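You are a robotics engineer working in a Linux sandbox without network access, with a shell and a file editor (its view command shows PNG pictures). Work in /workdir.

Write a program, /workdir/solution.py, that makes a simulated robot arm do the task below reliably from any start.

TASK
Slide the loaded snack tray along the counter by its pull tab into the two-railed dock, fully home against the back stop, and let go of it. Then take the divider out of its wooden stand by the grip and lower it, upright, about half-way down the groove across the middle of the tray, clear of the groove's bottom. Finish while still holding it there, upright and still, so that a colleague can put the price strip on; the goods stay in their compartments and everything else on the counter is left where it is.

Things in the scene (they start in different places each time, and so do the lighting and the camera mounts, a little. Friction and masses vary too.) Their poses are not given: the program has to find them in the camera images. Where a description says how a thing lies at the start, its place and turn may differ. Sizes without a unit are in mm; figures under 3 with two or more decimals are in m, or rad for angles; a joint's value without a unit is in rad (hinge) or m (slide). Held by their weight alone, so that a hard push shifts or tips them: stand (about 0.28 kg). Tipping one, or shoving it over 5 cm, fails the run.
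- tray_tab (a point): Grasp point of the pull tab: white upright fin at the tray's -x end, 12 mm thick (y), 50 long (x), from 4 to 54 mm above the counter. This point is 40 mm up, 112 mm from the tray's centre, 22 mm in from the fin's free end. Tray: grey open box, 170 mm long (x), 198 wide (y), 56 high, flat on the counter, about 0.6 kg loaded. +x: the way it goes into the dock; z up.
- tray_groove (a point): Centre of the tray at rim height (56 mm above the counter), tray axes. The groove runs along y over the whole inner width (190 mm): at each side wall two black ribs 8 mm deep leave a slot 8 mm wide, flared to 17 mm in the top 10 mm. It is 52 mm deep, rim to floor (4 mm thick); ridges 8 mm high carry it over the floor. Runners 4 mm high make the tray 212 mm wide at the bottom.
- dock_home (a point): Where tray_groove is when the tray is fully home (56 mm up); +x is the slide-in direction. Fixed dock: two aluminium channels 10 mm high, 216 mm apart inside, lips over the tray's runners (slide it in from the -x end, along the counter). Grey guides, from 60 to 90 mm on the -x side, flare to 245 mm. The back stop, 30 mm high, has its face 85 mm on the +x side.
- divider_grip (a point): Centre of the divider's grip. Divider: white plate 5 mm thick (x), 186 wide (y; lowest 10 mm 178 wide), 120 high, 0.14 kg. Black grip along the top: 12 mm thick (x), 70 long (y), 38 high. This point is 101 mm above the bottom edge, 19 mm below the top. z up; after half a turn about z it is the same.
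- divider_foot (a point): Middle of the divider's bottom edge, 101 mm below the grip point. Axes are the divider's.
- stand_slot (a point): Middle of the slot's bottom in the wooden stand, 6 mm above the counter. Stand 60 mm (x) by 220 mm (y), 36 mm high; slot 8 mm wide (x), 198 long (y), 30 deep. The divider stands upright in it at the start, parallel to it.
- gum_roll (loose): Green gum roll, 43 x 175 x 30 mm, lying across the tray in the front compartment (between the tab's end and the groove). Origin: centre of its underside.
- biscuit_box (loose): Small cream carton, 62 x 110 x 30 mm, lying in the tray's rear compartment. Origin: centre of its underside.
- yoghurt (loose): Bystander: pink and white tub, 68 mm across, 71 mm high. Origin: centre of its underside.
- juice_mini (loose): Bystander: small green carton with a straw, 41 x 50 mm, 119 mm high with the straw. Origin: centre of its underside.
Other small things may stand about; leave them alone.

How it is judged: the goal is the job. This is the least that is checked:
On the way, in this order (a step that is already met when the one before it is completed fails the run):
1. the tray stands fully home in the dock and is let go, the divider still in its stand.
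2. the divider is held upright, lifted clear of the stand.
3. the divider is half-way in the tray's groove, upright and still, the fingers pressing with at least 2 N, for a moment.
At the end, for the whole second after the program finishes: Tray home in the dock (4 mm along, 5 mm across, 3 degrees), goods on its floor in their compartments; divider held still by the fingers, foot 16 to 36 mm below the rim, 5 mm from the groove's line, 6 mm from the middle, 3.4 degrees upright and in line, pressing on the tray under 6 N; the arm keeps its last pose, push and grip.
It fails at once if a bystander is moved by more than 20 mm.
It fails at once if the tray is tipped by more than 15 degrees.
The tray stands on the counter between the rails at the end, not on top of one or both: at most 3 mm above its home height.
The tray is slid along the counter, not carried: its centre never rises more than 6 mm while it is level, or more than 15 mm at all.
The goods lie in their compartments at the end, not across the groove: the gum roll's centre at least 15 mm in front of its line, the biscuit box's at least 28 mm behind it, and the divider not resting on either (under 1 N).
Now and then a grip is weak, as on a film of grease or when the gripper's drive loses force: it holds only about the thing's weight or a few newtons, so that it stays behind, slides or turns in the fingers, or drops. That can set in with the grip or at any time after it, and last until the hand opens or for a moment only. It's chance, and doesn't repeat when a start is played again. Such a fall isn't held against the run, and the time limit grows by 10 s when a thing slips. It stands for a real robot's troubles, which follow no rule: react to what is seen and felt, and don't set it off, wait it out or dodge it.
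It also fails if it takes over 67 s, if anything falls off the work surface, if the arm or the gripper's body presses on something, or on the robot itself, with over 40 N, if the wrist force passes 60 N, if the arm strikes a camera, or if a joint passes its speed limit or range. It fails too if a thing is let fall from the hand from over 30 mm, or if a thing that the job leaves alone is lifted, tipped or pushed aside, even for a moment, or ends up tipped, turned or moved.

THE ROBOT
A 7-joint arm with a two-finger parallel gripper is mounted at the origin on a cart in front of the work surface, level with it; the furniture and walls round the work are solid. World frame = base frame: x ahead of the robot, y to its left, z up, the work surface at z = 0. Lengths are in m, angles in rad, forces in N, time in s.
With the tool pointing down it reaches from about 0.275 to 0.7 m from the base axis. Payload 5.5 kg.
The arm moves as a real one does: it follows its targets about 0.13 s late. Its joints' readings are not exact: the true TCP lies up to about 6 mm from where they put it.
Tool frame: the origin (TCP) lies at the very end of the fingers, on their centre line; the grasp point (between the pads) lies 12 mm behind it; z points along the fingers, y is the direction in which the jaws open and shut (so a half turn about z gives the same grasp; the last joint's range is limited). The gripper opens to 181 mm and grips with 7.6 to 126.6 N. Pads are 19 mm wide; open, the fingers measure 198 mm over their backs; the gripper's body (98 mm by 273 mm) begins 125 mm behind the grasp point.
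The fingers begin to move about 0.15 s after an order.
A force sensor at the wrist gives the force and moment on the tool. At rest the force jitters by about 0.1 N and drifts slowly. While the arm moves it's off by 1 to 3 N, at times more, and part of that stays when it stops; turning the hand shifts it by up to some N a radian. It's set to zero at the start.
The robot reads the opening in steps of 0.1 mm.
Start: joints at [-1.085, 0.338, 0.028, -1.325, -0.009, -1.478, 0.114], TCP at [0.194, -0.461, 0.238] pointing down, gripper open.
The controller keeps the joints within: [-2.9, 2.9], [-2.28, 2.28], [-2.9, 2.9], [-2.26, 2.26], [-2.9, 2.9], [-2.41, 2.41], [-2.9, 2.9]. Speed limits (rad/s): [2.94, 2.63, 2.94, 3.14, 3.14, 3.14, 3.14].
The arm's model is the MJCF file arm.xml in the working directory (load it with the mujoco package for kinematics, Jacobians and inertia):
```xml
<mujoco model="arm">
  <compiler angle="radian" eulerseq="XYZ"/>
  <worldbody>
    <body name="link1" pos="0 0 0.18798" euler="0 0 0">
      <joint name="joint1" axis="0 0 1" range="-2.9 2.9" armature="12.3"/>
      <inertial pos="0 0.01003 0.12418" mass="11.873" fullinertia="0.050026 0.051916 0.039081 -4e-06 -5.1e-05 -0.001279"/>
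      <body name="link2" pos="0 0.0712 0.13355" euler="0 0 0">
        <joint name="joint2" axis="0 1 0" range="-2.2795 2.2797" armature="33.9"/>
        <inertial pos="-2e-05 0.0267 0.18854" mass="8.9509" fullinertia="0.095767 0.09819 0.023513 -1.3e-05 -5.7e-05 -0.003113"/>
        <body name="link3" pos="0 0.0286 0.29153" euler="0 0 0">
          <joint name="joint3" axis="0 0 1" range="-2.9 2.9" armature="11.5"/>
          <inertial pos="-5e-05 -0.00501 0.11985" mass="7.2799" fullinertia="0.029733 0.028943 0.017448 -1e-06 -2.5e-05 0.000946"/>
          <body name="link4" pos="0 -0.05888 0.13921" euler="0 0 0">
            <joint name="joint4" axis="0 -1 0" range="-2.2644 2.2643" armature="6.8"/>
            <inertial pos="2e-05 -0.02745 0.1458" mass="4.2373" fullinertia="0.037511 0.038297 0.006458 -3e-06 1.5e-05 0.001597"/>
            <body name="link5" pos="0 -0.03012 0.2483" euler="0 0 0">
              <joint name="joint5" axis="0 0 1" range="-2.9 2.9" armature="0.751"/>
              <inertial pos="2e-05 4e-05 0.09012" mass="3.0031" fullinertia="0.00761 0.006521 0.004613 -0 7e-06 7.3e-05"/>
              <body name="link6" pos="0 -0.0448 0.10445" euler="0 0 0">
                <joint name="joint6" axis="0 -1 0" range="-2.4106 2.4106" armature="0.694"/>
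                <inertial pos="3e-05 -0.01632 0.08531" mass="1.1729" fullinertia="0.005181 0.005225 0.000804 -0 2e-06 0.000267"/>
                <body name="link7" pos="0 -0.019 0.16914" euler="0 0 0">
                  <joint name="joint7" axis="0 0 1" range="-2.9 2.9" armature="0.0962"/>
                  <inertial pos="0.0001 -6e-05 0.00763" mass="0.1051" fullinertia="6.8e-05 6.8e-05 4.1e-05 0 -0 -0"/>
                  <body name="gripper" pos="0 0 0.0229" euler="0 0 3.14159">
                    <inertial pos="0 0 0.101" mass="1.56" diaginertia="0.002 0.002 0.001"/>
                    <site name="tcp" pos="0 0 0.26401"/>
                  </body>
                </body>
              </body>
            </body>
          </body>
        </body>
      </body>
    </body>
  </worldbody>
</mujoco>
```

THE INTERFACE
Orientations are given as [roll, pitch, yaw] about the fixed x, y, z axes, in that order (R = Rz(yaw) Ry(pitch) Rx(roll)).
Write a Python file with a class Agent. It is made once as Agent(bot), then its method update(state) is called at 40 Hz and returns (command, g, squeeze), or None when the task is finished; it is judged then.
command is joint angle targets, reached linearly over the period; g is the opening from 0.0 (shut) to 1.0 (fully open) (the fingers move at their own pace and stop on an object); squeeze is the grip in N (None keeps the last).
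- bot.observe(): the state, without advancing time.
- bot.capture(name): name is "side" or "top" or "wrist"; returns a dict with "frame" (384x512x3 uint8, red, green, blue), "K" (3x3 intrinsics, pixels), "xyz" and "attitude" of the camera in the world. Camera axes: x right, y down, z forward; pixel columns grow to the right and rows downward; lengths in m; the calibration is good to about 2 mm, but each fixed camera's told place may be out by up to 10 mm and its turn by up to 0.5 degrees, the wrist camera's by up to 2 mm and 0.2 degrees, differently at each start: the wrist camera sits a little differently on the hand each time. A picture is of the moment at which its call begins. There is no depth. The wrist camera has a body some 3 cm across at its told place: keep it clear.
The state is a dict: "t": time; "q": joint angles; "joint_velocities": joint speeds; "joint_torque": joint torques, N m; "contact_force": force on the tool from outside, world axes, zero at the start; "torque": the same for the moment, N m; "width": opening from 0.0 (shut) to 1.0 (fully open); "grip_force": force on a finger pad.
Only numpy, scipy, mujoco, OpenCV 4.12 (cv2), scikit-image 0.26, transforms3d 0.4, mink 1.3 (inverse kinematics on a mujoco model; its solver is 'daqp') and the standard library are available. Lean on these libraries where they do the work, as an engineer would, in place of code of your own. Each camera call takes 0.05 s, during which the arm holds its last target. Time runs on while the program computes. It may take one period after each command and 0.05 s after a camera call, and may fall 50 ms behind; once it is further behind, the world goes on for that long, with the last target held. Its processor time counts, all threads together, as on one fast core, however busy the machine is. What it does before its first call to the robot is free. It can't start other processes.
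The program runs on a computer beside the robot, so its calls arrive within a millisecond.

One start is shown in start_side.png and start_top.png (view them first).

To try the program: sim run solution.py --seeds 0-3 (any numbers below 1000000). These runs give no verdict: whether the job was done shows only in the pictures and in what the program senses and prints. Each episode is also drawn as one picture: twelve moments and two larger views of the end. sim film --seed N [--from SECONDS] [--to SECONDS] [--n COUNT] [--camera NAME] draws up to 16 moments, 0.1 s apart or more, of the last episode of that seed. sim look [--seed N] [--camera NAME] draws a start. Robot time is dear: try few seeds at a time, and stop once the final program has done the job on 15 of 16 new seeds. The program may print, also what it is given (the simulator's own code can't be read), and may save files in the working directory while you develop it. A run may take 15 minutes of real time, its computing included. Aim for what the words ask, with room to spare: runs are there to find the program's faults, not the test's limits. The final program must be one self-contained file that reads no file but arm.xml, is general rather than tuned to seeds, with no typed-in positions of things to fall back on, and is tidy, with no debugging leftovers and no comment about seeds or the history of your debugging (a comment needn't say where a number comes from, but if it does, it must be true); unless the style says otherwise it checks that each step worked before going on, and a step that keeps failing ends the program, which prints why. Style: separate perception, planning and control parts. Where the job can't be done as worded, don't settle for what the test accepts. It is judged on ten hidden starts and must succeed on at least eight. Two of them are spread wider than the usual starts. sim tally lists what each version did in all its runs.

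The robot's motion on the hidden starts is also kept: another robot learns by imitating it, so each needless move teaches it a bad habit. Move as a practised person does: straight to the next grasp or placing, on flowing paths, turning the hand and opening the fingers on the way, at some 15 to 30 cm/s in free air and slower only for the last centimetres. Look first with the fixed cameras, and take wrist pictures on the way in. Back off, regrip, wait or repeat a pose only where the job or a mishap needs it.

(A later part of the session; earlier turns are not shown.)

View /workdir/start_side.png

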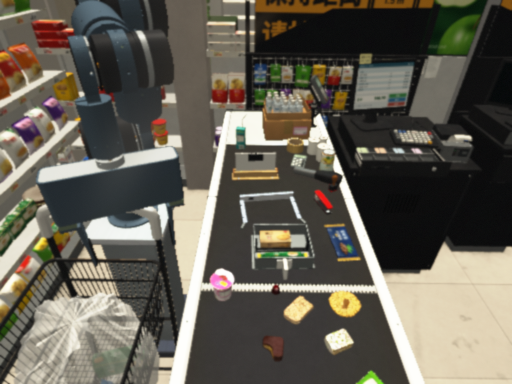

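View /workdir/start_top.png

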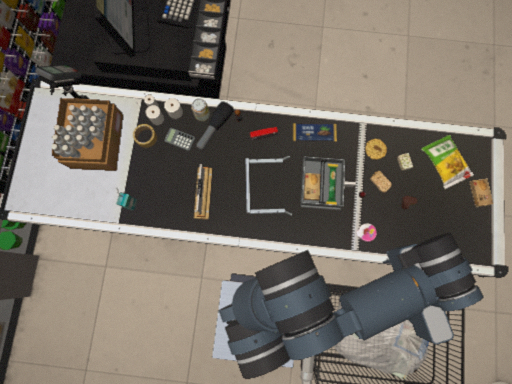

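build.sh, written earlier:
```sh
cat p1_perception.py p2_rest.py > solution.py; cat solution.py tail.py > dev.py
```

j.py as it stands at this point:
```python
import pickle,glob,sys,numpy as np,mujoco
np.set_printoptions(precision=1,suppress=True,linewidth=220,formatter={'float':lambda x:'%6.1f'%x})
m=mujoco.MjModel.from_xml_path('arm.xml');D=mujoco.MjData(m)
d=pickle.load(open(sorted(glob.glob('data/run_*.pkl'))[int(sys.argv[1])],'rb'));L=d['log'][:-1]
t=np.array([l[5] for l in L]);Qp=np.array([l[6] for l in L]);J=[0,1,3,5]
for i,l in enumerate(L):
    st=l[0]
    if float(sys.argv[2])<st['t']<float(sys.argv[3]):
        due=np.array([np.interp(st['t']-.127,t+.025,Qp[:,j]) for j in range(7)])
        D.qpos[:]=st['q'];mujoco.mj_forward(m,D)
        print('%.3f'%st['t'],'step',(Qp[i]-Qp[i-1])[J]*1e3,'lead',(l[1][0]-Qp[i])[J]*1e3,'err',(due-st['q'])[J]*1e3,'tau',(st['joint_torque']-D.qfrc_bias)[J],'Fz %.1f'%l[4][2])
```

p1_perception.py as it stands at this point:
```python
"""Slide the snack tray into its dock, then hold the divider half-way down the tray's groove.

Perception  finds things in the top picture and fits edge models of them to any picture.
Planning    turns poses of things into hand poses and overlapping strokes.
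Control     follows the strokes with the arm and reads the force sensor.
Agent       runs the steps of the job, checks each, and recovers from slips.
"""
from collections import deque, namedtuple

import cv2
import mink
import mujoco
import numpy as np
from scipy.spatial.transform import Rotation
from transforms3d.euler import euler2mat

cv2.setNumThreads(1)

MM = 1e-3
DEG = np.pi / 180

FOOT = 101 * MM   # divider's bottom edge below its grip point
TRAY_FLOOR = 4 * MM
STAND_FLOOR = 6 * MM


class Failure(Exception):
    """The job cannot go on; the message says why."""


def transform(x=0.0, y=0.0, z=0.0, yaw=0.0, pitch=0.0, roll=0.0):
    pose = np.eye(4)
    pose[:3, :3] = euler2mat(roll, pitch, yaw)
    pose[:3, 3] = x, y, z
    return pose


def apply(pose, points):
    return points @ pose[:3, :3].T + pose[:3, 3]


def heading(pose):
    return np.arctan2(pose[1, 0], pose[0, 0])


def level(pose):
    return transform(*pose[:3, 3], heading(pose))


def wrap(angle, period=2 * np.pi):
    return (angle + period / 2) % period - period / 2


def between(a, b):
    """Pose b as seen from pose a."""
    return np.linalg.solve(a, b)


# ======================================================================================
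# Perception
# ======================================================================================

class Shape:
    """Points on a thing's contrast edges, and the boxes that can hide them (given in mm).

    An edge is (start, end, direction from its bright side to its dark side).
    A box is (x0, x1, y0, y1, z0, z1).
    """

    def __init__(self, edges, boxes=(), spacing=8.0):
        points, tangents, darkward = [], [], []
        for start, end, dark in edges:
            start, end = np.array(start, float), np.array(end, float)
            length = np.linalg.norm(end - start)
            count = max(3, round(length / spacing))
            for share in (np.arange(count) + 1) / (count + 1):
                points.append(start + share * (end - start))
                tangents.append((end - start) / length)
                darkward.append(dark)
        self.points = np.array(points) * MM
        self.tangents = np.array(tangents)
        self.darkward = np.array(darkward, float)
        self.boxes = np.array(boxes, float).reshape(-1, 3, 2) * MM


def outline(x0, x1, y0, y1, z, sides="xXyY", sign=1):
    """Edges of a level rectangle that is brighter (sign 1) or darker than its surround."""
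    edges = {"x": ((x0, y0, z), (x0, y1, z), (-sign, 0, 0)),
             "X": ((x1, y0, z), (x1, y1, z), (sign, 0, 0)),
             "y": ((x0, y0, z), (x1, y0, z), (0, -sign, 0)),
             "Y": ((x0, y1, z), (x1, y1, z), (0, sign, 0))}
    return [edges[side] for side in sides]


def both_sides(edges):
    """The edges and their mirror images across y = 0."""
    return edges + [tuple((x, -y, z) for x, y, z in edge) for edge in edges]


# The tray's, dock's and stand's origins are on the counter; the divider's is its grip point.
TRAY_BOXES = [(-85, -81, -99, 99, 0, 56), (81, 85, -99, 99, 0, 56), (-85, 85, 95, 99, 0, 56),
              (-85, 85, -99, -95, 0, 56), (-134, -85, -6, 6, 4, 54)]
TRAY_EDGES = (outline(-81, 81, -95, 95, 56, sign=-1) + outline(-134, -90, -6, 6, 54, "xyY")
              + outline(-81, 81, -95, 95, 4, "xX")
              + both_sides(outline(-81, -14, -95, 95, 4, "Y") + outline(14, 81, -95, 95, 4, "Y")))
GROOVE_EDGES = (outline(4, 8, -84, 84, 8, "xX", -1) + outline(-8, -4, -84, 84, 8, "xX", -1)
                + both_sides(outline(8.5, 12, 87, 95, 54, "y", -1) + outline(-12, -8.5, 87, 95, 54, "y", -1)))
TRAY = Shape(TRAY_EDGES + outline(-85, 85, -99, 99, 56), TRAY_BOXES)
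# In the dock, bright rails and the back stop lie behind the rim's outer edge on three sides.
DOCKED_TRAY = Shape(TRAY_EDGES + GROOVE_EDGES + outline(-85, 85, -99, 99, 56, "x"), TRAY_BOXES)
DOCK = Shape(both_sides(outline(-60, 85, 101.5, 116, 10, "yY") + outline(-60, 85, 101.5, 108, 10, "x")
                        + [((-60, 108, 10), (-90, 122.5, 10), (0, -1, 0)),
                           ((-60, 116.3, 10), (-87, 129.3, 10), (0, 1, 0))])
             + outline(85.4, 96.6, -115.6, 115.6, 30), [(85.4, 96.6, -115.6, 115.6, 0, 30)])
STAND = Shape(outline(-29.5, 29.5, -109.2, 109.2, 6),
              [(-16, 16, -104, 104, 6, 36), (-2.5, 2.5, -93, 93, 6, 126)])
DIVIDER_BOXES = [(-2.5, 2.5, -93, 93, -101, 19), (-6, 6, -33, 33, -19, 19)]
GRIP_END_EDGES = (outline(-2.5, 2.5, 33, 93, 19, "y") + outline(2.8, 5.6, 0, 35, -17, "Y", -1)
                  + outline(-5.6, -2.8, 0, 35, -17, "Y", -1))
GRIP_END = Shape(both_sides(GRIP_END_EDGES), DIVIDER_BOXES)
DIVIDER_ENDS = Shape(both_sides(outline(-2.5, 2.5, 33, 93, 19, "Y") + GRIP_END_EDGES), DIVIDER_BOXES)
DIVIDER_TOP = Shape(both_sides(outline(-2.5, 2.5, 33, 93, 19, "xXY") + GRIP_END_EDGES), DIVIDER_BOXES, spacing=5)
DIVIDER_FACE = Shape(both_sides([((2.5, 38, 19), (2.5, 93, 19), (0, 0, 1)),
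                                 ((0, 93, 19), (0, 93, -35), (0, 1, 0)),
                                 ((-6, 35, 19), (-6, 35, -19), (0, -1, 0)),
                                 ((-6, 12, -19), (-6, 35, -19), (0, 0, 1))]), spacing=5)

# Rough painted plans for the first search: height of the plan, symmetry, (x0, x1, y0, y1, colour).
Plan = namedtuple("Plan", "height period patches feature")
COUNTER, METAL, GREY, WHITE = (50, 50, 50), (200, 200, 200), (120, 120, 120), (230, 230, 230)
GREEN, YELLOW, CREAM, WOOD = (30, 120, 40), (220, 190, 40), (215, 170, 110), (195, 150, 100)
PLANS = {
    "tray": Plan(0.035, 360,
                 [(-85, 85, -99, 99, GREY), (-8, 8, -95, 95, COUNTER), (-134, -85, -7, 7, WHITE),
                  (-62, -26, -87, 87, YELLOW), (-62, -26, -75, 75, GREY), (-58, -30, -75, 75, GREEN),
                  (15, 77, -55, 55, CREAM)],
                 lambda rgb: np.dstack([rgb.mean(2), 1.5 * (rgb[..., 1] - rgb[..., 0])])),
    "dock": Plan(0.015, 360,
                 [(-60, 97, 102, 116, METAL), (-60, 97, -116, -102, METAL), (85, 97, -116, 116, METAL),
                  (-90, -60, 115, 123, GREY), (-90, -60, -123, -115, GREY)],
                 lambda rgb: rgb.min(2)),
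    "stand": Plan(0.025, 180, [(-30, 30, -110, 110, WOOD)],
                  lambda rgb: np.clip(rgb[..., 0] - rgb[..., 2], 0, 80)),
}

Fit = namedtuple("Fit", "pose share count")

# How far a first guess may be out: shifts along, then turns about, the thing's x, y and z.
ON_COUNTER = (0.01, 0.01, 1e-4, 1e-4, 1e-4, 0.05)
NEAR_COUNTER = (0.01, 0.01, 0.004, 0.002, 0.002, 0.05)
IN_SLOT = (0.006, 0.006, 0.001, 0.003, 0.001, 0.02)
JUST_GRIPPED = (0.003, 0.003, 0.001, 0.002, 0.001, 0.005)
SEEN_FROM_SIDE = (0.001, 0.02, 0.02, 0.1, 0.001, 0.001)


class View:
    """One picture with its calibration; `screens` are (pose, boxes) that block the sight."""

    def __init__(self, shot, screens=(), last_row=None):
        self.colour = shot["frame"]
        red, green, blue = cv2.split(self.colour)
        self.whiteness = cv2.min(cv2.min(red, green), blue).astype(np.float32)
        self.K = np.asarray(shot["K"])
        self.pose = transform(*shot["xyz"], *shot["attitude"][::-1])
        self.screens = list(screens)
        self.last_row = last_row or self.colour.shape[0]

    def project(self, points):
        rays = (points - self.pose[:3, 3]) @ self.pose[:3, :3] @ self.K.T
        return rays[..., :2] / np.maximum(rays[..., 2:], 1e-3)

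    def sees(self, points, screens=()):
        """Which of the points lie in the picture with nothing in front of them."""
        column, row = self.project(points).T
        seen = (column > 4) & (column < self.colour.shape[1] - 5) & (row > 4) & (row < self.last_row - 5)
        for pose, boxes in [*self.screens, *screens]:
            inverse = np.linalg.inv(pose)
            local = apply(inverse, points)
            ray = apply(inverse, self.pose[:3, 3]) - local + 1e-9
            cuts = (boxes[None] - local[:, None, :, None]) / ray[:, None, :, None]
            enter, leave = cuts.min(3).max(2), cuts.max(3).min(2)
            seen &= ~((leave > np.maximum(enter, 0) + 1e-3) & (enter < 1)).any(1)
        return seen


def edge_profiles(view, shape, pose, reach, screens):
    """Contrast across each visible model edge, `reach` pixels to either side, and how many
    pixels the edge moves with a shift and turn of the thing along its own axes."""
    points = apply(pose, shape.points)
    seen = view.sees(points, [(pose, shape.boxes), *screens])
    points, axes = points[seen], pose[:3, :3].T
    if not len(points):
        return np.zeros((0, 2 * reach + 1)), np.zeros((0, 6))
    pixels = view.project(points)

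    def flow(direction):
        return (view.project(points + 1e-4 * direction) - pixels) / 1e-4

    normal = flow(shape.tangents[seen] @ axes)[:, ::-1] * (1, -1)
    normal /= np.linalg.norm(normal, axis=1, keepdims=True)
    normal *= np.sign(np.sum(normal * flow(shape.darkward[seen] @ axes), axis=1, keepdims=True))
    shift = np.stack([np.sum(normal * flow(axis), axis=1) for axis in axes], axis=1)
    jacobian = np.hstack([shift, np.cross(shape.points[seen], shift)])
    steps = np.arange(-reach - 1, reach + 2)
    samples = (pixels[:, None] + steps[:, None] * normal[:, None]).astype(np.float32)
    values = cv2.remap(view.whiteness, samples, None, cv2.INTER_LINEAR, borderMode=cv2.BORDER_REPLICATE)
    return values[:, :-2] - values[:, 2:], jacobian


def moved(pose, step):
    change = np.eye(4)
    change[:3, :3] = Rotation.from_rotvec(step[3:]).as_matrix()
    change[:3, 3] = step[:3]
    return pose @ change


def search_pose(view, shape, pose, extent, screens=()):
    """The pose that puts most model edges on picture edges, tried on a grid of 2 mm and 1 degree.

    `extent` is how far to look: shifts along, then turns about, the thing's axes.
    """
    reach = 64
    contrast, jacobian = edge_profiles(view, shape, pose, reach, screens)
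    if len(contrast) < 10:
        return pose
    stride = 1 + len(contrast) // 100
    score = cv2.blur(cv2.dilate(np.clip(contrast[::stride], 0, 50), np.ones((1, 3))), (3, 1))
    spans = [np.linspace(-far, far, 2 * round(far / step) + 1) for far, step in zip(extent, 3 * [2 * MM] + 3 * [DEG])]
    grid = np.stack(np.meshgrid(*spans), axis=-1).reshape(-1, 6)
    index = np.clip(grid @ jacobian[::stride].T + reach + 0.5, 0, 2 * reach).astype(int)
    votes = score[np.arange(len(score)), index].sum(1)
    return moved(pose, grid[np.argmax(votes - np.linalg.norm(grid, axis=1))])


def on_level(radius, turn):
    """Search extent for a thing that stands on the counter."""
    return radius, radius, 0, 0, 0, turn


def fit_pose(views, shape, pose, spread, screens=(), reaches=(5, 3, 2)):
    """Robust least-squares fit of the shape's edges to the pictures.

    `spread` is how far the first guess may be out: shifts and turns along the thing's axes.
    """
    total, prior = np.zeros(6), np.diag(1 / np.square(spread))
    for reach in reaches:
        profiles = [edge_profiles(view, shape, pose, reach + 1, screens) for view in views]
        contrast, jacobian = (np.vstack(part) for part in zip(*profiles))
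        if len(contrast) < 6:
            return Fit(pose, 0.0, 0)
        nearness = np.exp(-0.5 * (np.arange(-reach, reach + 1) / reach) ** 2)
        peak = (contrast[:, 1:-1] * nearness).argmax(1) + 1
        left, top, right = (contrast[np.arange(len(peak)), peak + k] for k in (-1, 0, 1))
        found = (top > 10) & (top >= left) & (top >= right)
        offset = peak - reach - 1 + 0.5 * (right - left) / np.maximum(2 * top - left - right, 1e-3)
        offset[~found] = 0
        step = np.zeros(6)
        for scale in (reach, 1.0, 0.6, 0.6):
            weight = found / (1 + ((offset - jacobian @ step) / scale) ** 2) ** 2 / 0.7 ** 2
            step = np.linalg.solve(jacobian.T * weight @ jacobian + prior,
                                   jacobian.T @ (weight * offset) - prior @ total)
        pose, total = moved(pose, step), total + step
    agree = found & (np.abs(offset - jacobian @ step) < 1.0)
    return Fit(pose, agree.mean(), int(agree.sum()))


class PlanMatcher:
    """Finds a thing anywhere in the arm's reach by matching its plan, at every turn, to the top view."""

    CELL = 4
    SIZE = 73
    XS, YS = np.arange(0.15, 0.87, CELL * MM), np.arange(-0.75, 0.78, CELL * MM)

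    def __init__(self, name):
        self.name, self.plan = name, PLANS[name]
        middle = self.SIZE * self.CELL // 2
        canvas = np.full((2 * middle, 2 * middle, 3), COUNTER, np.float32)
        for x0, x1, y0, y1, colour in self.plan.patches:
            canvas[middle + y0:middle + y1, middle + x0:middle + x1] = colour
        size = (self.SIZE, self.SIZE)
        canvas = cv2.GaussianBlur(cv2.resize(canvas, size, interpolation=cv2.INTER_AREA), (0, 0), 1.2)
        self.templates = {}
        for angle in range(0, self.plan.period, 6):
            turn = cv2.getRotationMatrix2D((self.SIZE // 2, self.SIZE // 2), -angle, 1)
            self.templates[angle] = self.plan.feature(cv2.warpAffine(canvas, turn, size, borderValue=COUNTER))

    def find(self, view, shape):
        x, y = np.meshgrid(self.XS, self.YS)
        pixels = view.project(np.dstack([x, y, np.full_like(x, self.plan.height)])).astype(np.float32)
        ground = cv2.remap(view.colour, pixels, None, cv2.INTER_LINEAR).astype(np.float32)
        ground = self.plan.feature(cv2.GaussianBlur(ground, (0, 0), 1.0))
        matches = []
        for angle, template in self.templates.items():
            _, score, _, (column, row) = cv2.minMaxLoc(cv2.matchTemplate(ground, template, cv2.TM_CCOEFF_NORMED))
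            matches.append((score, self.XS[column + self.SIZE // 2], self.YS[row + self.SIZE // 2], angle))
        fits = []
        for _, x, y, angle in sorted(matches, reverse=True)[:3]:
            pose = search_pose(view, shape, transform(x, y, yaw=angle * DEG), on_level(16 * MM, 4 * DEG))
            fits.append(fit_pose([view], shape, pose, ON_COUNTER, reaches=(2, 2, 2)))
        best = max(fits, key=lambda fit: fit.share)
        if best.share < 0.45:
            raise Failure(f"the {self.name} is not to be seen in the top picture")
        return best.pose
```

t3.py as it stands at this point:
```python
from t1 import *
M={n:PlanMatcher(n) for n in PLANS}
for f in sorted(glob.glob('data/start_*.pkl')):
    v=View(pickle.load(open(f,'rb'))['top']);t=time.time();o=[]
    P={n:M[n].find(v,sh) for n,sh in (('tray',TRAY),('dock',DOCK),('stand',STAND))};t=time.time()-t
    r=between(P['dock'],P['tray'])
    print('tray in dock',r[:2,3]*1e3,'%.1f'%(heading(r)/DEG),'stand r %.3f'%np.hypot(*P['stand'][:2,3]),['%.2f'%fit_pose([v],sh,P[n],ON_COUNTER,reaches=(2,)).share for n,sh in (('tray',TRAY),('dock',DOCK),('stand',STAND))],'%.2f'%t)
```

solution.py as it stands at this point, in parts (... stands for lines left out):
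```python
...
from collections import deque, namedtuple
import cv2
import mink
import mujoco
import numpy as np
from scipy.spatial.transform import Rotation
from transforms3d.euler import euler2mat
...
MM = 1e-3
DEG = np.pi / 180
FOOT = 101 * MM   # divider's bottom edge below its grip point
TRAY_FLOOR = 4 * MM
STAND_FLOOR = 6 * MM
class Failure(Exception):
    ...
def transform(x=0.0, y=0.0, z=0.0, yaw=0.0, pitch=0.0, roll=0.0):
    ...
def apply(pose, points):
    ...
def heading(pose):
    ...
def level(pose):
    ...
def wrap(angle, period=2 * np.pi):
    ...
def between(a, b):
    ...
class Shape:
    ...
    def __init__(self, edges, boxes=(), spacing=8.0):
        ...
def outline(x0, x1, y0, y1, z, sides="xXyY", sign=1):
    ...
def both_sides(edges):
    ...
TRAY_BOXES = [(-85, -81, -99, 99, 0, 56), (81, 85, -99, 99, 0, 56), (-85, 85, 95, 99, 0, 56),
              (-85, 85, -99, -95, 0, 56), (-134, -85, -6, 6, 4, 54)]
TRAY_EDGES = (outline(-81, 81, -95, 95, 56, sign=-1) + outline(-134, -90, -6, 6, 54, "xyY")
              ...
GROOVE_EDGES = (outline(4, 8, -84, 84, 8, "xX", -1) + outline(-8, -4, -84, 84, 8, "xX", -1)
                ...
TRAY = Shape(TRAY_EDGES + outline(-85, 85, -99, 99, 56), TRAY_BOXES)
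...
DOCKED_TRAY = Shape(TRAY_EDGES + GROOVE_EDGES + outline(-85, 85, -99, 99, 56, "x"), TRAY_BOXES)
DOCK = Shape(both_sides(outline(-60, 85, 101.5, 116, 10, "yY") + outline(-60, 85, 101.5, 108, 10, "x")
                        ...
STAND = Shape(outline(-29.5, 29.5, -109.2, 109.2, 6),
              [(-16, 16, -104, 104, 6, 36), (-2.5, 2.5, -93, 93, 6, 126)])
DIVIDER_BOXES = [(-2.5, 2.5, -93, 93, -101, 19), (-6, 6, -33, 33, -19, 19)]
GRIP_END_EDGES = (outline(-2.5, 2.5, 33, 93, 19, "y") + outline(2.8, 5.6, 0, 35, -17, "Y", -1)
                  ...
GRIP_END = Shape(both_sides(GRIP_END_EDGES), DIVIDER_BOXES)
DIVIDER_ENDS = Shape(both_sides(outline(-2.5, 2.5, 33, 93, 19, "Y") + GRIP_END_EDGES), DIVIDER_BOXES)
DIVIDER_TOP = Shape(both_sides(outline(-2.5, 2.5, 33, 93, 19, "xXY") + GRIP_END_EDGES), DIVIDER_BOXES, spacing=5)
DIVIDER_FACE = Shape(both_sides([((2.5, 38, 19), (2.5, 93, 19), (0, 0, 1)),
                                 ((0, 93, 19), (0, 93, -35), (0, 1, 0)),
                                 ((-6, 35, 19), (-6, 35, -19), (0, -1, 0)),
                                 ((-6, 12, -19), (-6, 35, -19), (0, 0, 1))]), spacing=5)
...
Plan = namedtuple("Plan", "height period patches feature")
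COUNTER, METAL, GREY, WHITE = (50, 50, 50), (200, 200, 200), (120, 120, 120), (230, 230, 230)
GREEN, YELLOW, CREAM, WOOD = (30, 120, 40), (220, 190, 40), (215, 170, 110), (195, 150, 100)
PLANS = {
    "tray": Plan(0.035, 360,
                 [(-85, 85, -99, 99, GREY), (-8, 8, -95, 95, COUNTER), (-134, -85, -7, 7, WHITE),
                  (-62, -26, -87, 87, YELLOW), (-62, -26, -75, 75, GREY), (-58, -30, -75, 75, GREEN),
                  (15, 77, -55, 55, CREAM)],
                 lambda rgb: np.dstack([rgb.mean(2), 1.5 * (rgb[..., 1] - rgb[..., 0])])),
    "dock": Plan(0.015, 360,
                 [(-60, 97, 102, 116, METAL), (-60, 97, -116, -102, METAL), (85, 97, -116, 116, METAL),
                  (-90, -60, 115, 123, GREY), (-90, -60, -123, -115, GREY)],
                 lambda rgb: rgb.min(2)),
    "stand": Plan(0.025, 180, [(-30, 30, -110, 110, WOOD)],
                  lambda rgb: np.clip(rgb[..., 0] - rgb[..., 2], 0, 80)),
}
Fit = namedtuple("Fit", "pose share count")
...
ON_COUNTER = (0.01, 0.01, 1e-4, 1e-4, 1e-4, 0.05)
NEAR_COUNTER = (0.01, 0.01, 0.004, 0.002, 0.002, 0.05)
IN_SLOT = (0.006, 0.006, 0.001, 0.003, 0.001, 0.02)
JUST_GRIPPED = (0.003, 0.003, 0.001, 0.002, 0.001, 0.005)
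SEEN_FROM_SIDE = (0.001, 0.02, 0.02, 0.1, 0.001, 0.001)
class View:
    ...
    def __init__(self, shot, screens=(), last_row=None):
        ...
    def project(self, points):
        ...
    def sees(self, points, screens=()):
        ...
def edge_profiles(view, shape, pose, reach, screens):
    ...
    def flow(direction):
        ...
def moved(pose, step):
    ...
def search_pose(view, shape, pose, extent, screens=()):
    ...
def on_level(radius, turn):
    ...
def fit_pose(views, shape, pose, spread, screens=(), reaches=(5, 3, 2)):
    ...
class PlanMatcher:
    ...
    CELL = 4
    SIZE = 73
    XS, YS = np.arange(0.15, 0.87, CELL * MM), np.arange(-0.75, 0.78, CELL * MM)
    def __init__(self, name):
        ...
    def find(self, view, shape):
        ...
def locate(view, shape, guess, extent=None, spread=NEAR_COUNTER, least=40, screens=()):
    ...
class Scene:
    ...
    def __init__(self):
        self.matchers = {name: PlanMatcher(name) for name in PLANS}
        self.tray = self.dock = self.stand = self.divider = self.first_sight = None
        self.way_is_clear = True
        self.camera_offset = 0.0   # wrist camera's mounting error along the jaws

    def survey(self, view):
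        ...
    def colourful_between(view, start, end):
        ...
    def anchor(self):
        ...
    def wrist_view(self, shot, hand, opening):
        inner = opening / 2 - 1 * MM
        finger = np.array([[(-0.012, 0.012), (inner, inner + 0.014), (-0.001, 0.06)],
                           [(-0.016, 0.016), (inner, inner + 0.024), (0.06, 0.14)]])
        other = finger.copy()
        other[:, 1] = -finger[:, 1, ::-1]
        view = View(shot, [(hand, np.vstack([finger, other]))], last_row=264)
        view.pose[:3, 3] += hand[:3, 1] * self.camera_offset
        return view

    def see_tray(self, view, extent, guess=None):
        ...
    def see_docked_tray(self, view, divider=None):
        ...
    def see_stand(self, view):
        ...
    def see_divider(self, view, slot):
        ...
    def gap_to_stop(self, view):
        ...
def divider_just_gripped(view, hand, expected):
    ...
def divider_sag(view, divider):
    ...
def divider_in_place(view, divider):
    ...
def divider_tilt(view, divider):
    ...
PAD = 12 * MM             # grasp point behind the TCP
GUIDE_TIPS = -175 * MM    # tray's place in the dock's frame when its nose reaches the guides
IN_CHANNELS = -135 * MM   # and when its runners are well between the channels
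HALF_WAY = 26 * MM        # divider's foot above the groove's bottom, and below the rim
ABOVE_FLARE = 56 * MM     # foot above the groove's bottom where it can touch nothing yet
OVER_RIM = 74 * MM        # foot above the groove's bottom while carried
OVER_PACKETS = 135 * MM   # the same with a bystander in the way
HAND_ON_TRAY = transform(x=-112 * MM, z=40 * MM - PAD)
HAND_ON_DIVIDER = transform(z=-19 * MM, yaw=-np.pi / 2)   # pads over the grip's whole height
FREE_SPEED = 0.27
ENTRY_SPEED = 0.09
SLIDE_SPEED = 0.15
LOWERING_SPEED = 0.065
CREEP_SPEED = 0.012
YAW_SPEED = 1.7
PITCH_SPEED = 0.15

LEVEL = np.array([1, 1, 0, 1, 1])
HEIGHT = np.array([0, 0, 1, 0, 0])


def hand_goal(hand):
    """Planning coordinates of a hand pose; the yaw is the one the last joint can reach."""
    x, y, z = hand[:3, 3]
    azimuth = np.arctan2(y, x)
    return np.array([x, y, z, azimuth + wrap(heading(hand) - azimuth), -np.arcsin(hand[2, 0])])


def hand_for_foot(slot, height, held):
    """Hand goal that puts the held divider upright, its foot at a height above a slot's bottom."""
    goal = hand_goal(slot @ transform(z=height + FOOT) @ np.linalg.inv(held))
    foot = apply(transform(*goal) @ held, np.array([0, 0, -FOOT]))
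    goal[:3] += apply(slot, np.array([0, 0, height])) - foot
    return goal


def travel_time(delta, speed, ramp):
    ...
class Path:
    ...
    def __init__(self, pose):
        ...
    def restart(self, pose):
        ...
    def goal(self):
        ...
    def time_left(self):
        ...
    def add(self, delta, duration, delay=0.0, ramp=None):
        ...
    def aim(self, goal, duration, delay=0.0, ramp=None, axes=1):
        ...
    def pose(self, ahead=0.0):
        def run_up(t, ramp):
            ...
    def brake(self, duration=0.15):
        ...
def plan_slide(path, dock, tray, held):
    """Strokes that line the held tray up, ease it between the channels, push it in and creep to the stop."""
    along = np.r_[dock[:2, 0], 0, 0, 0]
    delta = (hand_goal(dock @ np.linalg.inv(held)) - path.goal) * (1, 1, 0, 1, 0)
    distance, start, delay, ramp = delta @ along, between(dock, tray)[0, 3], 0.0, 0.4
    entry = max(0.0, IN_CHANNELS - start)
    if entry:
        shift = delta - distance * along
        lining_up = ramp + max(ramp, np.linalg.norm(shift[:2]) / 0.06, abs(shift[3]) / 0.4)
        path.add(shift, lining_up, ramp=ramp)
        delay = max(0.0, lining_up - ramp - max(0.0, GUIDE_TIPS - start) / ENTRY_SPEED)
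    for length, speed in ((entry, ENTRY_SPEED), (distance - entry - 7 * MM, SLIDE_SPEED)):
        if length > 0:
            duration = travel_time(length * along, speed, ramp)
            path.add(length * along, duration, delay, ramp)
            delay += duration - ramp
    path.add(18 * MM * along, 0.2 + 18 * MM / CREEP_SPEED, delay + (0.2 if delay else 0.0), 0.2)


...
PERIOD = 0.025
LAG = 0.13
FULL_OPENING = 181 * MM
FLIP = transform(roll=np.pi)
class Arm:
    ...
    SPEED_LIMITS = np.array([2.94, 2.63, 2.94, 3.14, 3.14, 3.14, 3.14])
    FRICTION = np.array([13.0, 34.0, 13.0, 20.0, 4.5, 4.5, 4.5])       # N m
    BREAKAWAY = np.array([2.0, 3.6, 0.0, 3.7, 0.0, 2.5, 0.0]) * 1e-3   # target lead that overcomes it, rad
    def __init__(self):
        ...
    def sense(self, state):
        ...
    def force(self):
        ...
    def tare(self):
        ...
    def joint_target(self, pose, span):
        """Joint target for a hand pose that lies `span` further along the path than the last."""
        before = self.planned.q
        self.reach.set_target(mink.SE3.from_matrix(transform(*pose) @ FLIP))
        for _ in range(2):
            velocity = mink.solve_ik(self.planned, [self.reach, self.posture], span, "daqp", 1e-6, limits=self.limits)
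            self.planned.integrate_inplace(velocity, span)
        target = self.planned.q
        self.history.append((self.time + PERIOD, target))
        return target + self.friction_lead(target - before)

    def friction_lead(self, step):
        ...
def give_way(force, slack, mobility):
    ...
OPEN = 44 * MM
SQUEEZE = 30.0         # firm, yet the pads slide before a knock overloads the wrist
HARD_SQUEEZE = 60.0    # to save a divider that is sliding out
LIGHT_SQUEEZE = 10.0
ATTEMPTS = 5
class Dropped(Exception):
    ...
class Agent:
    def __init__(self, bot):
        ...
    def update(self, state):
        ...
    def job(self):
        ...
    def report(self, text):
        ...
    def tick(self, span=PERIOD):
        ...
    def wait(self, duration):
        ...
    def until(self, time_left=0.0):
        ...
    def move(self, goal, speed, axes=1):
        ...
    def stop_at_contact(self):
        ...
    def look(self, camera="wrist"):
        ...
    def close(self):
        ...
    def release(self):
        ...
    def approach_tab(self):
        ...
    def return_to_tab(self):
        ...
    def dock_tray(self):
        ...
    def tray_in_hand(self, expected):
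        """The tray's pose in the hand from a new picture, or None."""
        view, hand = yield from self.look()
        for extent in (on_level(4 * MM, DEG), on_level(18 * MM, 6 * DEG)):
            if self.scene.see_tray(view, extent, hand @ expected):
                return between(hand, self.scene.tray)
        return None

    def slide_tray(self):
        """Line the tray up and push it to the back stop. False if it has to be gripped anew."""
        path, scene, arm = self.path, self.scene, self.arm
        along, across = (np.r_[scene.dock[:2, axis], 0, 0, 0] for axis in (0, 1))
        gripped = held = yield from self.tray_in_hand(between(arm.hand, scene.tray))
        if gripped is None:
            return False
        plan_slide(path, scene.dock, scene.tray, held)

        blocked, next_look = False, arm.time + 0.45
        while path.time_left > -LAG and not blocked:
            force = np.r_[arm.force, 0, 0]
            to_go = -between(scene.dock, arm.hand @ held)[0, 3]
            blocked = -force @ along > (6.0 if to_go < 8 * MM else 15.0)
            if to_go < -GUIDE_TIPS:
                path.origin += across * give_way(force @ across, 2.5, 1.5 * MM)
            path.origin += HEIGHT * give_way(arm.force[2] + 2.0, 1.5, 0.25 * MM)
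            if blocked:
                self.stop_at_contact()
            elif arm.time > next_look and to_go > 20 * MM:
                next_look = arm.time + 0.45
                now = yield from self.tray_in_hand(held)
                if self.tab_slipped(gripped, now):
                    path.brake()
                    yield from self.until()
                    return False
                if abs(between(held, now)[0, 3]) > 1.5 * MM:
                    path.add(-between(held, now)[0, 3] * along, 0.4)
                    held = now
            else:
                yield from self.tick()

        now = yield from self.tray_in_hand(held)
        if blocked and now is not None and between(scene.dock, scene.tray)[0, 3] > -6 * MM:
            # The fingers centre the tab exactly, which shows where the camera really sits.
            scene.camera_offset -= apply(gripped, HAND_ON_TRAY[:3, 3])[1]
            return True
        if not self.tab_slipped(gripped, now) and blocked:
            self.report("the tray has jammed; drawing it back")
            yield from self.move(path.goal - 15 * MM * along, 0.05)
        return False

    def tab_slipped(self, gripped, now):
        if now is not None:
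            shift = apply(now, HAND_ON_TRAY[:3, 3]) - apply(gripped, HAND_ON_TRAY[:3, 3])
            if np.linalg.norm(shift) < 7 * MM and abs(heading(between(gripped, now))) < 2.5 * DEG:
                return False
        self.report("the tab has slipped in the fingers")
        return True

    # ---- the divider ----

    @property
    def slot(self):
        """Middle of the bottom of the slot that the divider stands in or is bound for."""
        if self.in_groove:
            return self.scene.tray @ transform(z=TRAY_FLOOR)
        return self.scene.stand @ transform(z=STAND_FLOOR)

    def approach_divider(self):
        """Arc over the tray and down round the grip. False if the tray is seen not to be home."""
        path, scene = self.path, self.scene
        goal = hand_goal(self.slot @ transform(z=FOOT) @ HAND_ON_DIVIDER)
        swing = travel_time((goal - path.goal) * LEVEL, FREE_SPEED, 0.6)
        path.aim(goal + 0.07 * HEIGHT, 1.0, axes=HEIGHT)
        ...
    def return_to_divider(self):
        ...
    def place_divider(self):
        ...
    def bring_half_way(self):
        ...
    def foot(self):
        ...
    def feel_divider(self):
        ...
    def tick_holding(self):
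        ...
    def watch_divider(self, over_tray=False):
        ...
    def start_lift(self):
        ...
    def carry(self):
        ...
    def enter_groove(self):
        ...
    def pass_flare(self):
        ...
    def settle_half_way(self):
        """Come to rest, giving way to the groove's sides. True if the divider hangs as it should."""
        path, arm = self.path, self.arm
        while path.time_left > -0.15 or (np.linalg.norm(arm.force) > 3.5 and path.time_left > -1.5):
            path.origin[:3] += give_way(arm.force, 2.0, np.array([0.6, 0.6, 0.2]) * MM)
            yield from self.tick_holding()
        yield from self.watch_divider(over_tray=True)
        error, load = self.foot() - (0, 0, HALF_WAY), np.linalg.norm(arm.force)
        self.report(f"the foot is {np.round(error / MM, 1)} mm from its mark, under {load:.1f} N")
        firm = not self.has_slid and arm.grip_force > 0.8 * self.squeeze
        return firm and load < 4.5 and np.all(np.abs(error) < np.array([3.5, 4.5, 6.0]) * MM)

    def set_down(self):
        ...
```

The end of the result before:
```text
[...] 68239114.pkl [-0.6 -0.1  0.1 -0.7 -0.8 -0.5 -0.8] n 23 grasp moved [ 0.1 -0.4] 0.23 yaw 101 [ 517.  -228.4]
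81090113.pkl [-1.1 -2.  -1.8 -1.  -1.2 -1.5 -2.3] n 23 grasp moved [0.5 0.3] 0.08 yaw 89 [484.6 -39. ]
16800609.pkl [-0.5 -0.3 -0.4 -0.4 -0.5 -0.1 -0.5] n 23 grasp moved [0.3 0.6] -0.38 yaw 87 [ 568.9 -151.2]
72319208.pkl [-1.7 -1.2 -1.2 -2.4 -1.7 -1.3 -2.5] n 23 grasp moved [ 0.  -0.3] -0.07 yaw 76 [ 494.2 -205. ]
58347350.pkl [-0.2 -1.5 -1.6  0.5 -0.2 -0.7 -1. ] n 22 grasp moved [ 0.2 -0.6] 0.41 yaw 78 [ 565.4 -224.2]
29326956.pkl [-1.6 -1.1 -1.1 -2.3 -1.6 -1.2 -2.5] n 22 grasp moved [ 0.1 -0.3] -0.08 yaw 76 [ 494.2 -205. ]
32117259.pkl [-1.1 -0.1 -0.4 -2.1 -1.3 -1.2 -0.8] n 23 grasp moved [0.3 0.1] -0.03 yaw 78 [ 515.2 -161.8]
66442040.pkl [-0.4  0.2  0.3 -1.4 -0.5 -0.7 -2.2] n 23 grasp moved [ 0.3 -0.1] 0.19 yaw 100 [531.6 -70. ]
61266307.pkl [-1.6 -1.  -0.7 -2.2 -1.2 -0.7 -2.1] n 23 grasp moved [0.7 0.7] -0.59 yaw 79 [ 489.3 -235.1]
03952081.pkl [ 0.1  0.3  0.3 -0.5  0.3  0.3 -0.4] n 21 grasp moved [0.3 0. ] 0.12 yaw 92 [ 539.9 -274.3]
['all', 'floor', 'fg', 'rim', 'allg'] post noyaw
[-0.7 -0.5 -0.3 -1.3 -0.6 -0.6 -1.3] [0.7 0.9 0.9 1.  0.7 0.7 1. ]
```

```bash
cd /workdir; cat > t10.py <<'E'
import pickle,glob,sys
from solution import *
np.set_printoptions(precision=1,suppress=True,linewidth=220)
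arm=Arm();sc=Scene()
for f in sorted(glob.glob('data/run_*.pkl'))[int(sys.argv[1]):]:
    d=pickle.load(open(f,'rb'));S=d['scene'];o=[]
    W=[c for c in d['pics'] if c['name']=='wrist'][2:6]
    for c in W:
        arm.sense(c['state']);v=sc.wrist_view(c,arm.hand,arm.opening)
        t=locate(v,TRAY,arm.hand@np.linalg.inv(HAND_ON_TRAY),on_level(.006,DEG))
        if t is None: continue
        h=between(arm.hand,t);r=between(S['dock'],t);n=apply(r,np.array([.085,0,0]))
        o.append('[x %4.0f nose %5.1f yaw %5.2f | hand y %4.1f yaw %5.2f]'%(r[0,3]*1e3,n[1]*1e3,heading(r)/DEG,apply(h,HAND_ON_TRAY[:3,3])[1]*1e3,heading(h)/DEG))
    print(f[-12:],*o)
E
python t10.py 3
```

```text
58738860.pkl [x -204 nose   0.4 yaw -2.48 | hand y -0.5 yaw  0.29] [x -199 nose  -1.0 yaw -1.23 | hand y -0.5 yaw  0.20] [x -145 nose  -0.1 yaw  0.01 | hand y -0.5 yaw  0.20] [x  -84 nose  -0.3 yaw -0.05 | hand y -0.5 yaw  0.18]
51139538.pkl [x -231 nose -14.4 yaw -6.43 | hand y -0.4 yaw  0.24] [x -215 nose  -7.0 yaw -3.03 | hand y -0.5 yaw  0.04] [x -156 nose  -0.5 yaw -0.08 | hand y -0.5 yaw  0.09] [x  -94 nose  -0.8 yaw -0.21 | hand y -0.5 yaw -0.07]
79736901.pkl [x -232 nose -10.0 yaw -4.40 | hand y  0.2 yaw  0.12] [x -218 nose  -5.7 yaw -2.00 | hand y -0.0 yaw  0.10] [x -158 nose  -0.4 yaw  0.09 | hand y -0.0 yaw  0.15] [x  -96 nose  -0.2 yaw  0.02 | hand y  0.1 yaw  0.06]
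25027228.pkl [x -214 nose -12.3 yaw -4.89 | hand y  0.1 yaw  0.06] [x -203 nose  -6.8 yaw -2.17 | hand y -0.1 yaw  0.07] [x -145 nose  -0.1 yaw  0.14 | hand y  0.0 yaw  0.13] [x  -83 nose   0.1 yaw  0.11 | hand y  0.1 yaw  0.09]
33432942.pkl [x -204 nose   0.4 yaw -2.47 | hand y -0.5 yaw  0.30] [x -200 nose   0.7 yaw -1.39 | hand y -0.5 yaw  0.22] [x -145 nose   0.2 yaw  0.06 | hand y -0.5 yaw  0.19] [x  -83 nose  -0.3 yaw -0.10 | hand y -0.4 yaw  0.15]
37476088.pkl [x -209 nose  -7.5 yaw -2.32 | hand y  0.6 yaw -0.02] [x -201 nose  -3.4 yaw -1.10 | hand y  0.6 yaw -0.09] [x -146 nose  -0.1 yaw  0.04 | hand y  0.6 yaw -0.05] [x  -83 nose  -0.2 yaw  0.03 | hand y  0.6 yaw -0.05]
68239114.pkl [x -214 nose  23.6 yaw  5.61 | hand y -0.9 yaw  0.28] [x -205 nose  11.1 yaw  2.52 | hand y -0.9 yaw  0.35] [x -146 nose   0.4 yaw -0.20 | hand y -0.8 yaw  0.05] [x  -83 nose  -0.6 yaw -0.21 | hand y -0.8 yaw  0.03]
81090113.pkl [x -224 nose  20.8 yaw  4.37 | hand y  0.5 yaw  0.13] [x -210 nose  10.9 yaw  2.05 | hand y  0.5 yaw  0.23] [x -150 nose   0.5 yaw  0.02 | hand y  0.5 yaw  0.10] [x  -87 nose   0.9 yaw -0.05 | hand y  0.5 yaw  0.05]
16800609.pkl [x -219 nose  -8.2 yaw  4.12 | hand y  1.5 yaw -0.31] [x -206 nose  -2.4 yaw  2.09 | hand y  1.5 yaw -0.19] [x -148 nose   0.8 yaw  0.24 | hand y  1.5 yaw -0.13] [x  -86 nose   0.6 yaw  0.21 | hand y  1.5 yaw -0.14]
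72319208.pkl [x -229 nose   7.8 yaw -5.36 | hand y -0.9 yaw -0.09] [x -214 nose   3.3 yaw -2.85 | hand y -1.0 yaw -0.07] [x -154 nose   0.5 yaw  0.00 | hand y -0.9 yaw -0.10] [x  -92 nose  -0.6 yaw -0.14 | hand y -1.0 yaw -0.26]
58347350.pkl [x -234 nose   6.6 yaw -6.47 | hand y -1.2 yaw  0.42] [x -219 nose   3.3 yaw -4.51 | hand y -1.3 yaw  0.02] [x -175 nose  -1.6 yaw -0.45 | hand y -1.1 yaw -0.10] [x -128 nose  -1.8 yaw -0.50 | hand y -1.2 yaw -0.06]
29326956.pkl [x -229 nose   7.8 yaw -5.33 | hand y -1.0 yaw -0.08] [x -212 nose   3.9 yaw -3.07 | hand y -1.1 yaw -0.02] [x -170 nose  -0.6 yaw -0.05 | hand y -0.9 yaw -0.12] [x -122 nose  -0.4 yaw -0.22 | hand y -0.8 yaw -0.28]
32117259.pkl [x -224 nose -20.4 yaw -5.73 | hand y  0.3 yaw -0.01] [x -207 nose -11.4 yaw -3.25 | hand y  0.3 yaw -0.10] [x -165 nose   0.4 yaw  0.12 | hand y  0.3 yaw  0.03] [x -114 nose   0.1 yaw  0.04 | hand y  0.3 yaw -0.02]
66442040.pkl [x -215 nose   5.3 yaw  3.04 | hand y -0.2 yaw  0.19] [x -199 nose   3.4 yaw  1.73 | hand y -0.2 yaw  0.17] [x -157 nose  -0.4 yaw -0.17 | hand y -0.2 yaw  0.01] [x -100 nose  -0.3 yaw -0.05 | hand y -0.2 yaw  0.06]
61266307.pkl [x -217 nose -18.7 yaw -2.92 | hand y  2.0 yaw -0.54] [x -200 nose  -9.3 yaw -1.40 | hand y  2.0 yaw -0.41] [x -158 nose   1.2 yaw  0.28 | hand y  2.0 yaw -0.34] [x -135 nose   0.9 yaw  1.17 | hand y  2.1 yaw  0.65]
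03952081.pkl [x -217 nose -12.1 yaw  4.64 | hand y  0.1 yaw  0.14] [x -203 nose  -8.1 yaw  2.60 | hand y  0.3 yaw -0.15] [x -159 nose  -0.2 yaw -0.13 | hand y  0.3 yaw -0.02] [x -103 nose  -0.5 yaw -0.10 | hand y  0.3 yaw -0.00]
```

```bash
cd /workdir; python - <<'E'
s=open('p1_perception.py').read()
def rep(a,b):
    global s
    assert s.count(a)==1,(s.count(a),a)
    s=s.replace(a,b)
rep('''    A box is (x0, x1, y0, y1, z0, z1).
    """

    def __init__(self, edges, boxes=(), spacing=8.0):
''','''    A box is (x0, x1, y0, y1, z0, z1). `tone` names the View's measure of brightness to use.
    """

    def __init__(self, edges, boxes=(), spacing=8.0, tone="whiteness"):
        self.tone = tone
''')
rep("(-2.5, 2.5, -93, 93, 6, 126)])","(-2.5, 2.5, -93, 93, 6, 126)], tone=\"warmth\")")
rep('''        self.whiteness = cv2.min(cv2.min(red, green), blue).astype(np.float32)
''','''        self.tones = {"whiteness": cv2.min(cv2.min(red, green), blue).astype(np.float32),
                      "warmth": cv2.subtract(red, blue).astype(np.float32)}
''')
rep("cv2.remap(view.whiteness, samples, None, cv2.INTER_LINEAR, borderMode","cv2.remap(view.tones[shape.tone], samples, None, cv2.INTER_LINEAR,\n                       borderMode")
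rep("TRAY = Shape(TRAY_EDGES + outline(-85, 85, -99, 99, 56), TRAY_BOXES)","TRAY = Shape(TRAY_EDGES + outline(-85, 85, -99, 99, 56) + outline(-8, 8, -84, 84, 8, \"xX\", -1), TRAY_BOXES)")
rep("np.arange(0.15, 0.87,","np.arange(0.15, 0.90,")
open('p1_perception.py','w').write(s)

s=open('p2_rest.py').read()
rep('''        for _ in range(2):
            velocity = mink.solve_ik(self.planned, [self.reach, self.posture], span, "daqp", 1e-6, limits=self.limits)
            self.planned.integrate_inplace(velocity, span)
''','''        velocity = mink.solve_ik(self.planned, [self.reach, self.posture], span, "daqp", 1e-6, limits=self.limits)
        self.planned.integrate_inplace(velocity, span)
''')
rep('''    delta = (hand_goal(dock @ np.linalg.inv(held)) - path.goal) * (1, 1, 0, 1, 0)
''','''    delta = hand_at_home(dock, held) - path.goal * SLIDING
''')
rep('''HEIGHT = np.array([0, 0, 1, 0, 0])
''','''HEIGHT = np.array([0, 0, 1, 0, 0])
SLIDING = np.array([1, 1, 0, 1, 0])
''')
rep('''def hand_for_foot(''','''def hand_at_home(dock, held):
    """Place and yaw of the hand when the held tray is home."""
    return hand_goal(dock @ np.linalg.inv(held)) * SLIDING


def hand_for_foot(''')
a=s.index('    def slide_tray');b=s.index('    def tab_slipped')
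s=s[:a]+'''    def slide_tray(self):
        """Bring the gripped tray against the back stop. False if it has to be gripped anew."""
        scene, arm = self.scene, self.arm
        gripped = held = yield from self.tray_in_hand(between(arm.hand, scene.tray))
        if gripped is None:
            return False
        for _ in range(ATTEMPTS):
            plan_slide(self.path, scene.dock, scene.tray, held)
            resistance = yield from self.push_tray(gripped, held)
            if resistance is None:
                return False
            held = yield from self.tray_in_hand(held)
            if held is not None and between(scene.dock, scene.tray)[0, 3] > -6 * MM:
                # The fingers centre the tab exactly, which shows where the camera really sits.
                scene.camera_offset -= apply(gripped, HAND_ON_TRAY[:3, 3])[1]
                return True
            if self.tab_slipped(gripped, held):
                return False
            self.report("the tray has caught on the dock; easing it off")
            side_step = np.clip(resistance[1] * 0.4, -2.5, 2.5) * MM
            scene.dock = scene.dock @ transform(y=side_step)
            back = scene.dock[:2, :2] @ (-5 * MM, side_step)
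            yield from self.move(self.path.goal + np.r_[back, 0, 0, 0], 0.05)
            scene.tray = arm.hand @ held
        return False

    def push_tray(self, gripped, held):
        """Follow the planned slide, yielding to counter and guides and keeping an eye on the tab.

        Returns the force that stopped the tray, in the dock's axes; None if the grip gave way instead.
        """
        path, arm, dock = self.path, self.arm, self.scene.dock
        next_look = arm.time + 0.45
        while path.time_left > -LAG:
            force = arm.force @ dock[:3, :3]
            place = between(dock, arm.hand @ held)[0, 3]
            if -force[0] > (6.0 if place > -8 * MM else 15.0):
                self.stop_at_contact()
                return force
            if place > GUIDE_TIPS:
                path.origin[:2] += dock[:2, 1] * give_way(force[1], 2.5, 1.5 * MM)
            path.origin[2] += give_way(force[2] + 2.0, 1.5, 0.25 * MM)
            if arm.time < next_look or place > -20 * MM or GUIDE_TIPS + 12 * MM < place < IN_CHANNELS:
                yield from self.tick()
                continue
            next_look = arm.time + 0.45
            now = yield from self.tray_in_hand(held)
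            if self.tab_slipped(gripped, now):
                path.brake()
                yield from self.until()
                return None
            correction = hand_at_home(dock, now) - hand_at_home(dock, held)
            if place > IN_CHANNELS:   # the channels steer from here on
                correction = np.r_[dock[:2, 0] * (correction[:2] @ dock[:2, 0]), 0, 0, 0]
            path.add(correction, 0.3)
            held = now
        self.report("the back stop was not felt")
        return None

'''+s[b:]
rep("while path.time_left > -0.15 or (np.linalg.norm(arm.force) > 3.5 and path.time_left > -1.5):","while path.time_left > -0.5 or (np.linalg.norm(arm.force) > 3.5 and path.time_left > -2.0):")
open('p2_rest.py','w').write(s)
E
sh build.sh; cat > t11.py <<'E'
import pickle,glob,sys
from solution import *
np.set_printoptions(precision=1,suppress=True,linewidth=220)
arm=Arm();sc=Scene();seen=set();worst=np.zeros(3);mins=[]
W=Shape(outline(-29.5, 29.5, -109.2, 109.2, 6),STAND.boxes*1e3)
for f in sorted(glob.glob('data/run_*.pkl')):
    d=pickle.load(open(f,'rb'));S=d['scene'];sc.camera_offset=S['camera_offset'];o=[]
    for c in d['pics']:
        arm.sense(c['state'])
        if c['name']=='wrist' and arm.opening>.03 and np.linalg.norm((arm.hand-S['stand'])[:2,3])<.16 and arm.time>7:
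            v=sc.wrist_view(c,arm.hand,arm.opening)
            for sh in (W,STAND):
                fit=fit_pose([v],sh,search_pose(v,sh,S['stand']@transform(.008,-.006,0,.02),on_level(.016,3*DEG)),NEAR_COUNTER);o.append('%s %.2f %d'%(between(S['stand'],fit.pose)[:3,3]*1e3,*fit[1:]))
    print(' | '.join(o[:4]))
tops=[pickle.load(open(f,'rb'))['top'] for f in sorted(glob.glob('data/start_*.pkl'))]+[pickle.load(open(f,'rb'))['pics'][0] for f in sorted(glob.glob('data/run_*.pkl'))[-5:]]
for c in tops:
    sc.survey(View(c));ref=sc.tray,sc.dock,sc.stand;o=[]
    for g in ((.5,.5,.5),(1.6,1.6,1.6),(1.2,1,.75),(.75,.95,1.25)):
        try:
            sc.survey(View(dict(c,frame=np.clip(c['frame']*np.array(g),0,255).astype('uint8'))))
            o.append(str(np.array([np.linalg.norm(between(a,b)[:2,3])*1e3 for a,b in zip(ref,(sc.tray,sc.dock,sc.stand))]))+str(sc.way_is_clear)[0])
        except Failure as e: o.append(str(e)[:12])
    print(*o)
E
python t11.py
```

```text
[-0.1  0.4 -0.2] 0.98 49 | [-0.6  0.   4.9] 1.00 48 | [-0. -0.  0.] 0.96 55 | [0.1 0.4 6. ] 1.00 55
[ 0.6 -0.2  2.5] 0.87 41 | [-1.6 -1.1  9. ] 0.70 32 | [-0.  -0.  -0.3] 1.00 55 | [ 0.  -0.   5.2] 1.00 55

[-0.5 -0.1 -0.1] 0.77 41 | [-1.2  0.3  4.5] 0.75 40 | [0.  0.  0.1] 1.00 49 | [-0.2  0.2  4.4] 1.00 49
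[-0.1 -0.1  0.7] 1.00 45 | [-1.  -0.6 10.2] 0.98 44 | [-0.  -0.  -0.1] 1.00 50 | [0.  0.2 5.7] 1.00 49
[-0.1  0.2  0.1] 0.98 47 | [-0.5 -0.2  5.3] 1.00 48 | [ 0.  -0.  -0.1] 0.98 47 | [-0.   0.1  5.2] 1.00 48
[-0.4  0.1 -1. ] 0.83 43 | [-1.1 -0.1  0. ] 0.49 25 | [0.  0.  0.3] 0.98 48 | [-0.2  0.3  4.6] 1.00 49
[-0.4 -0.1 -0.1] 0.77 41 | [-1.2  0.4  4.7] 0.77 41 | [ 0. -0.  0.] 0.98 48 | [-0.1  0.3  4.6] 1.00 49
[ 0.9 -0.2  0.7] 0.62 31 | [-0.8 -0.2 10.8] 0.76 37 | [-0.  -0.  -0.2] 1.00 51 | [-0.2  0.3  7.8] 1.00 50
[ 0.7 -1.7 -7.3] 0.61 33 | [-0.5  1.1 11.6] 0.75 39 | [0.  0.2 2.2] 0.96 52 | [0.  0.6 6.9] 1.00 53
[-0.6  5.5  0.6] 0.68 36 | [-1.2  0.9  4.2] 0.77 41 | [-0. -0. -0.] 0.98 49 | [-0.1  0.3  3.8] 1.00 50
[-1.3 -0.6 -3.5] 0.51 27 | [-1.1  0.4  6.3] 0.77 41 | [0.  0.  0.4] 1.00 49 | [-0.1  0.3  6.2] 1.00 48
[-0.7 -0.4 -0.3] 0.62 33 | [-1.8 -0.7 -0.5] 0.53 28 | [-0.   0.   0.4] 0.96 47 | [-0.3  0.6  8. ] 0.96 46
[-0.1 -0.1 -0.3] 1.00 51 | [-0.6  0.   5.7] 1.00 51 | [0.  0.  0.1] 1.00 49 | [-0.1  0.2  5. ] 1.00 48
[-0.3 -0.6  1.3] 0.57 30 | [-1.6 -0.6  3.9] 0.48 25 | [0.  0.  0.3] 0.96 47 | [-0.3  0.6  7.3] 1.00 48
[-1.2 -0.7 -2.5] 0.67 35 | [-1.2 -0.4  5. ] 0.75 38 | [-0.2 -0.4  0.2] 0.96 47 | [-0.3 -0.1  4.3] 1.00 49
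[-0.4 -0.2 -0.9] 0.91 48 | [-0.8 -0.1  6.1] 1.00 52 | [-0.2 -0.2 -0.4] 0.94 47 | [-0.1  0.1  5.4] 1.00 48
[1.2 0.5 3.5] 0.65 34 | [-1.5 -1.   0. ] 0.45 23 | [0.  0.  0.2] 0.96 55 | [0.1 0.6 6.1] 0.98 54
[-0.3 -0.1  1. ] 0.98 48 | [-1.2 -0.4  4.6] 0.78 38 | [-0.  -0.  -0.1] 0.96 46 | [-0.1  0.1  5. ] 1.00 48
[0.5 0.  0. ]T [0.4 0.3 3. ]T [0.1 0.  0.3]T the stand is
[0.2 0.3 0.1]T [0.3 2.1 2.3]T [0.1 0.2 0.4]F [0.9 0.7 3.2]T
[1.7 0.  0. ]T [0.9 0.2 3.7]T [1.5 0.1 0.4]T [0.8 0.1 4.7]T
[0.4 0.  0.1]T [0.5 0.4 4.5]T [0.  0.  0.7]T the stand is
[0.5 0.  0.6]T [0.3 0.9 2. ]T [0.6 0.2 0.2]T the stand is
[0.3 0.1 0. ]T [0.5 1.1 1.6]T [0.2 0.3 0.3]T [0.2 0.2 4.3]T
[0.1 0.  0. ]T [0.4 0.8 2.4]T [0.  0.1 0.2]T the stand is
[0.2 0.1 0.1]T [0.6 0.8 2. ]T [0.1 0.3 0.6]T the stand is
[0.2 0.2 0. ]T [0.4 0.7 1.4]T [0.1 0.1 0.5]T the stand is
[0.1 0.  0.1]T [0.1 0.7 3. ]T [0.2 0.4 1.5]T the stand is
[0.3 0.2 0.7]T [0.3 0.4 5.7]T [0.1 0.1 0.9]T [0.6 0.  3.3]T
[0.4 0.1 0.1]T [0.1 1.1 3.2]T [0.1 0.  0.1]T the stand is
[0.2 0.  0. ]T [0.4 1.4 3.3]T [0.2 0.  0.2]T [0.7 0.1 2. ]T
[0.1 0.6 0.1]T [0.6 0.7 1.7]T [0.  0.2 0.3]T [0.3 0.4 3.8]T
[0.2 0.  0. ]T [0.3 0.6 2.8]T [0.  0.  0.1]T [0.4 0.  3.1]T
[1.  0.4 0.1]T [0.6 0.2 0.4]T [0.  0.1 0.3]T the stand is
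[0.1 0.3 0. ]T [0.4 0.8 9. ]T [0.2 0.3 1.5]T the stand is
```

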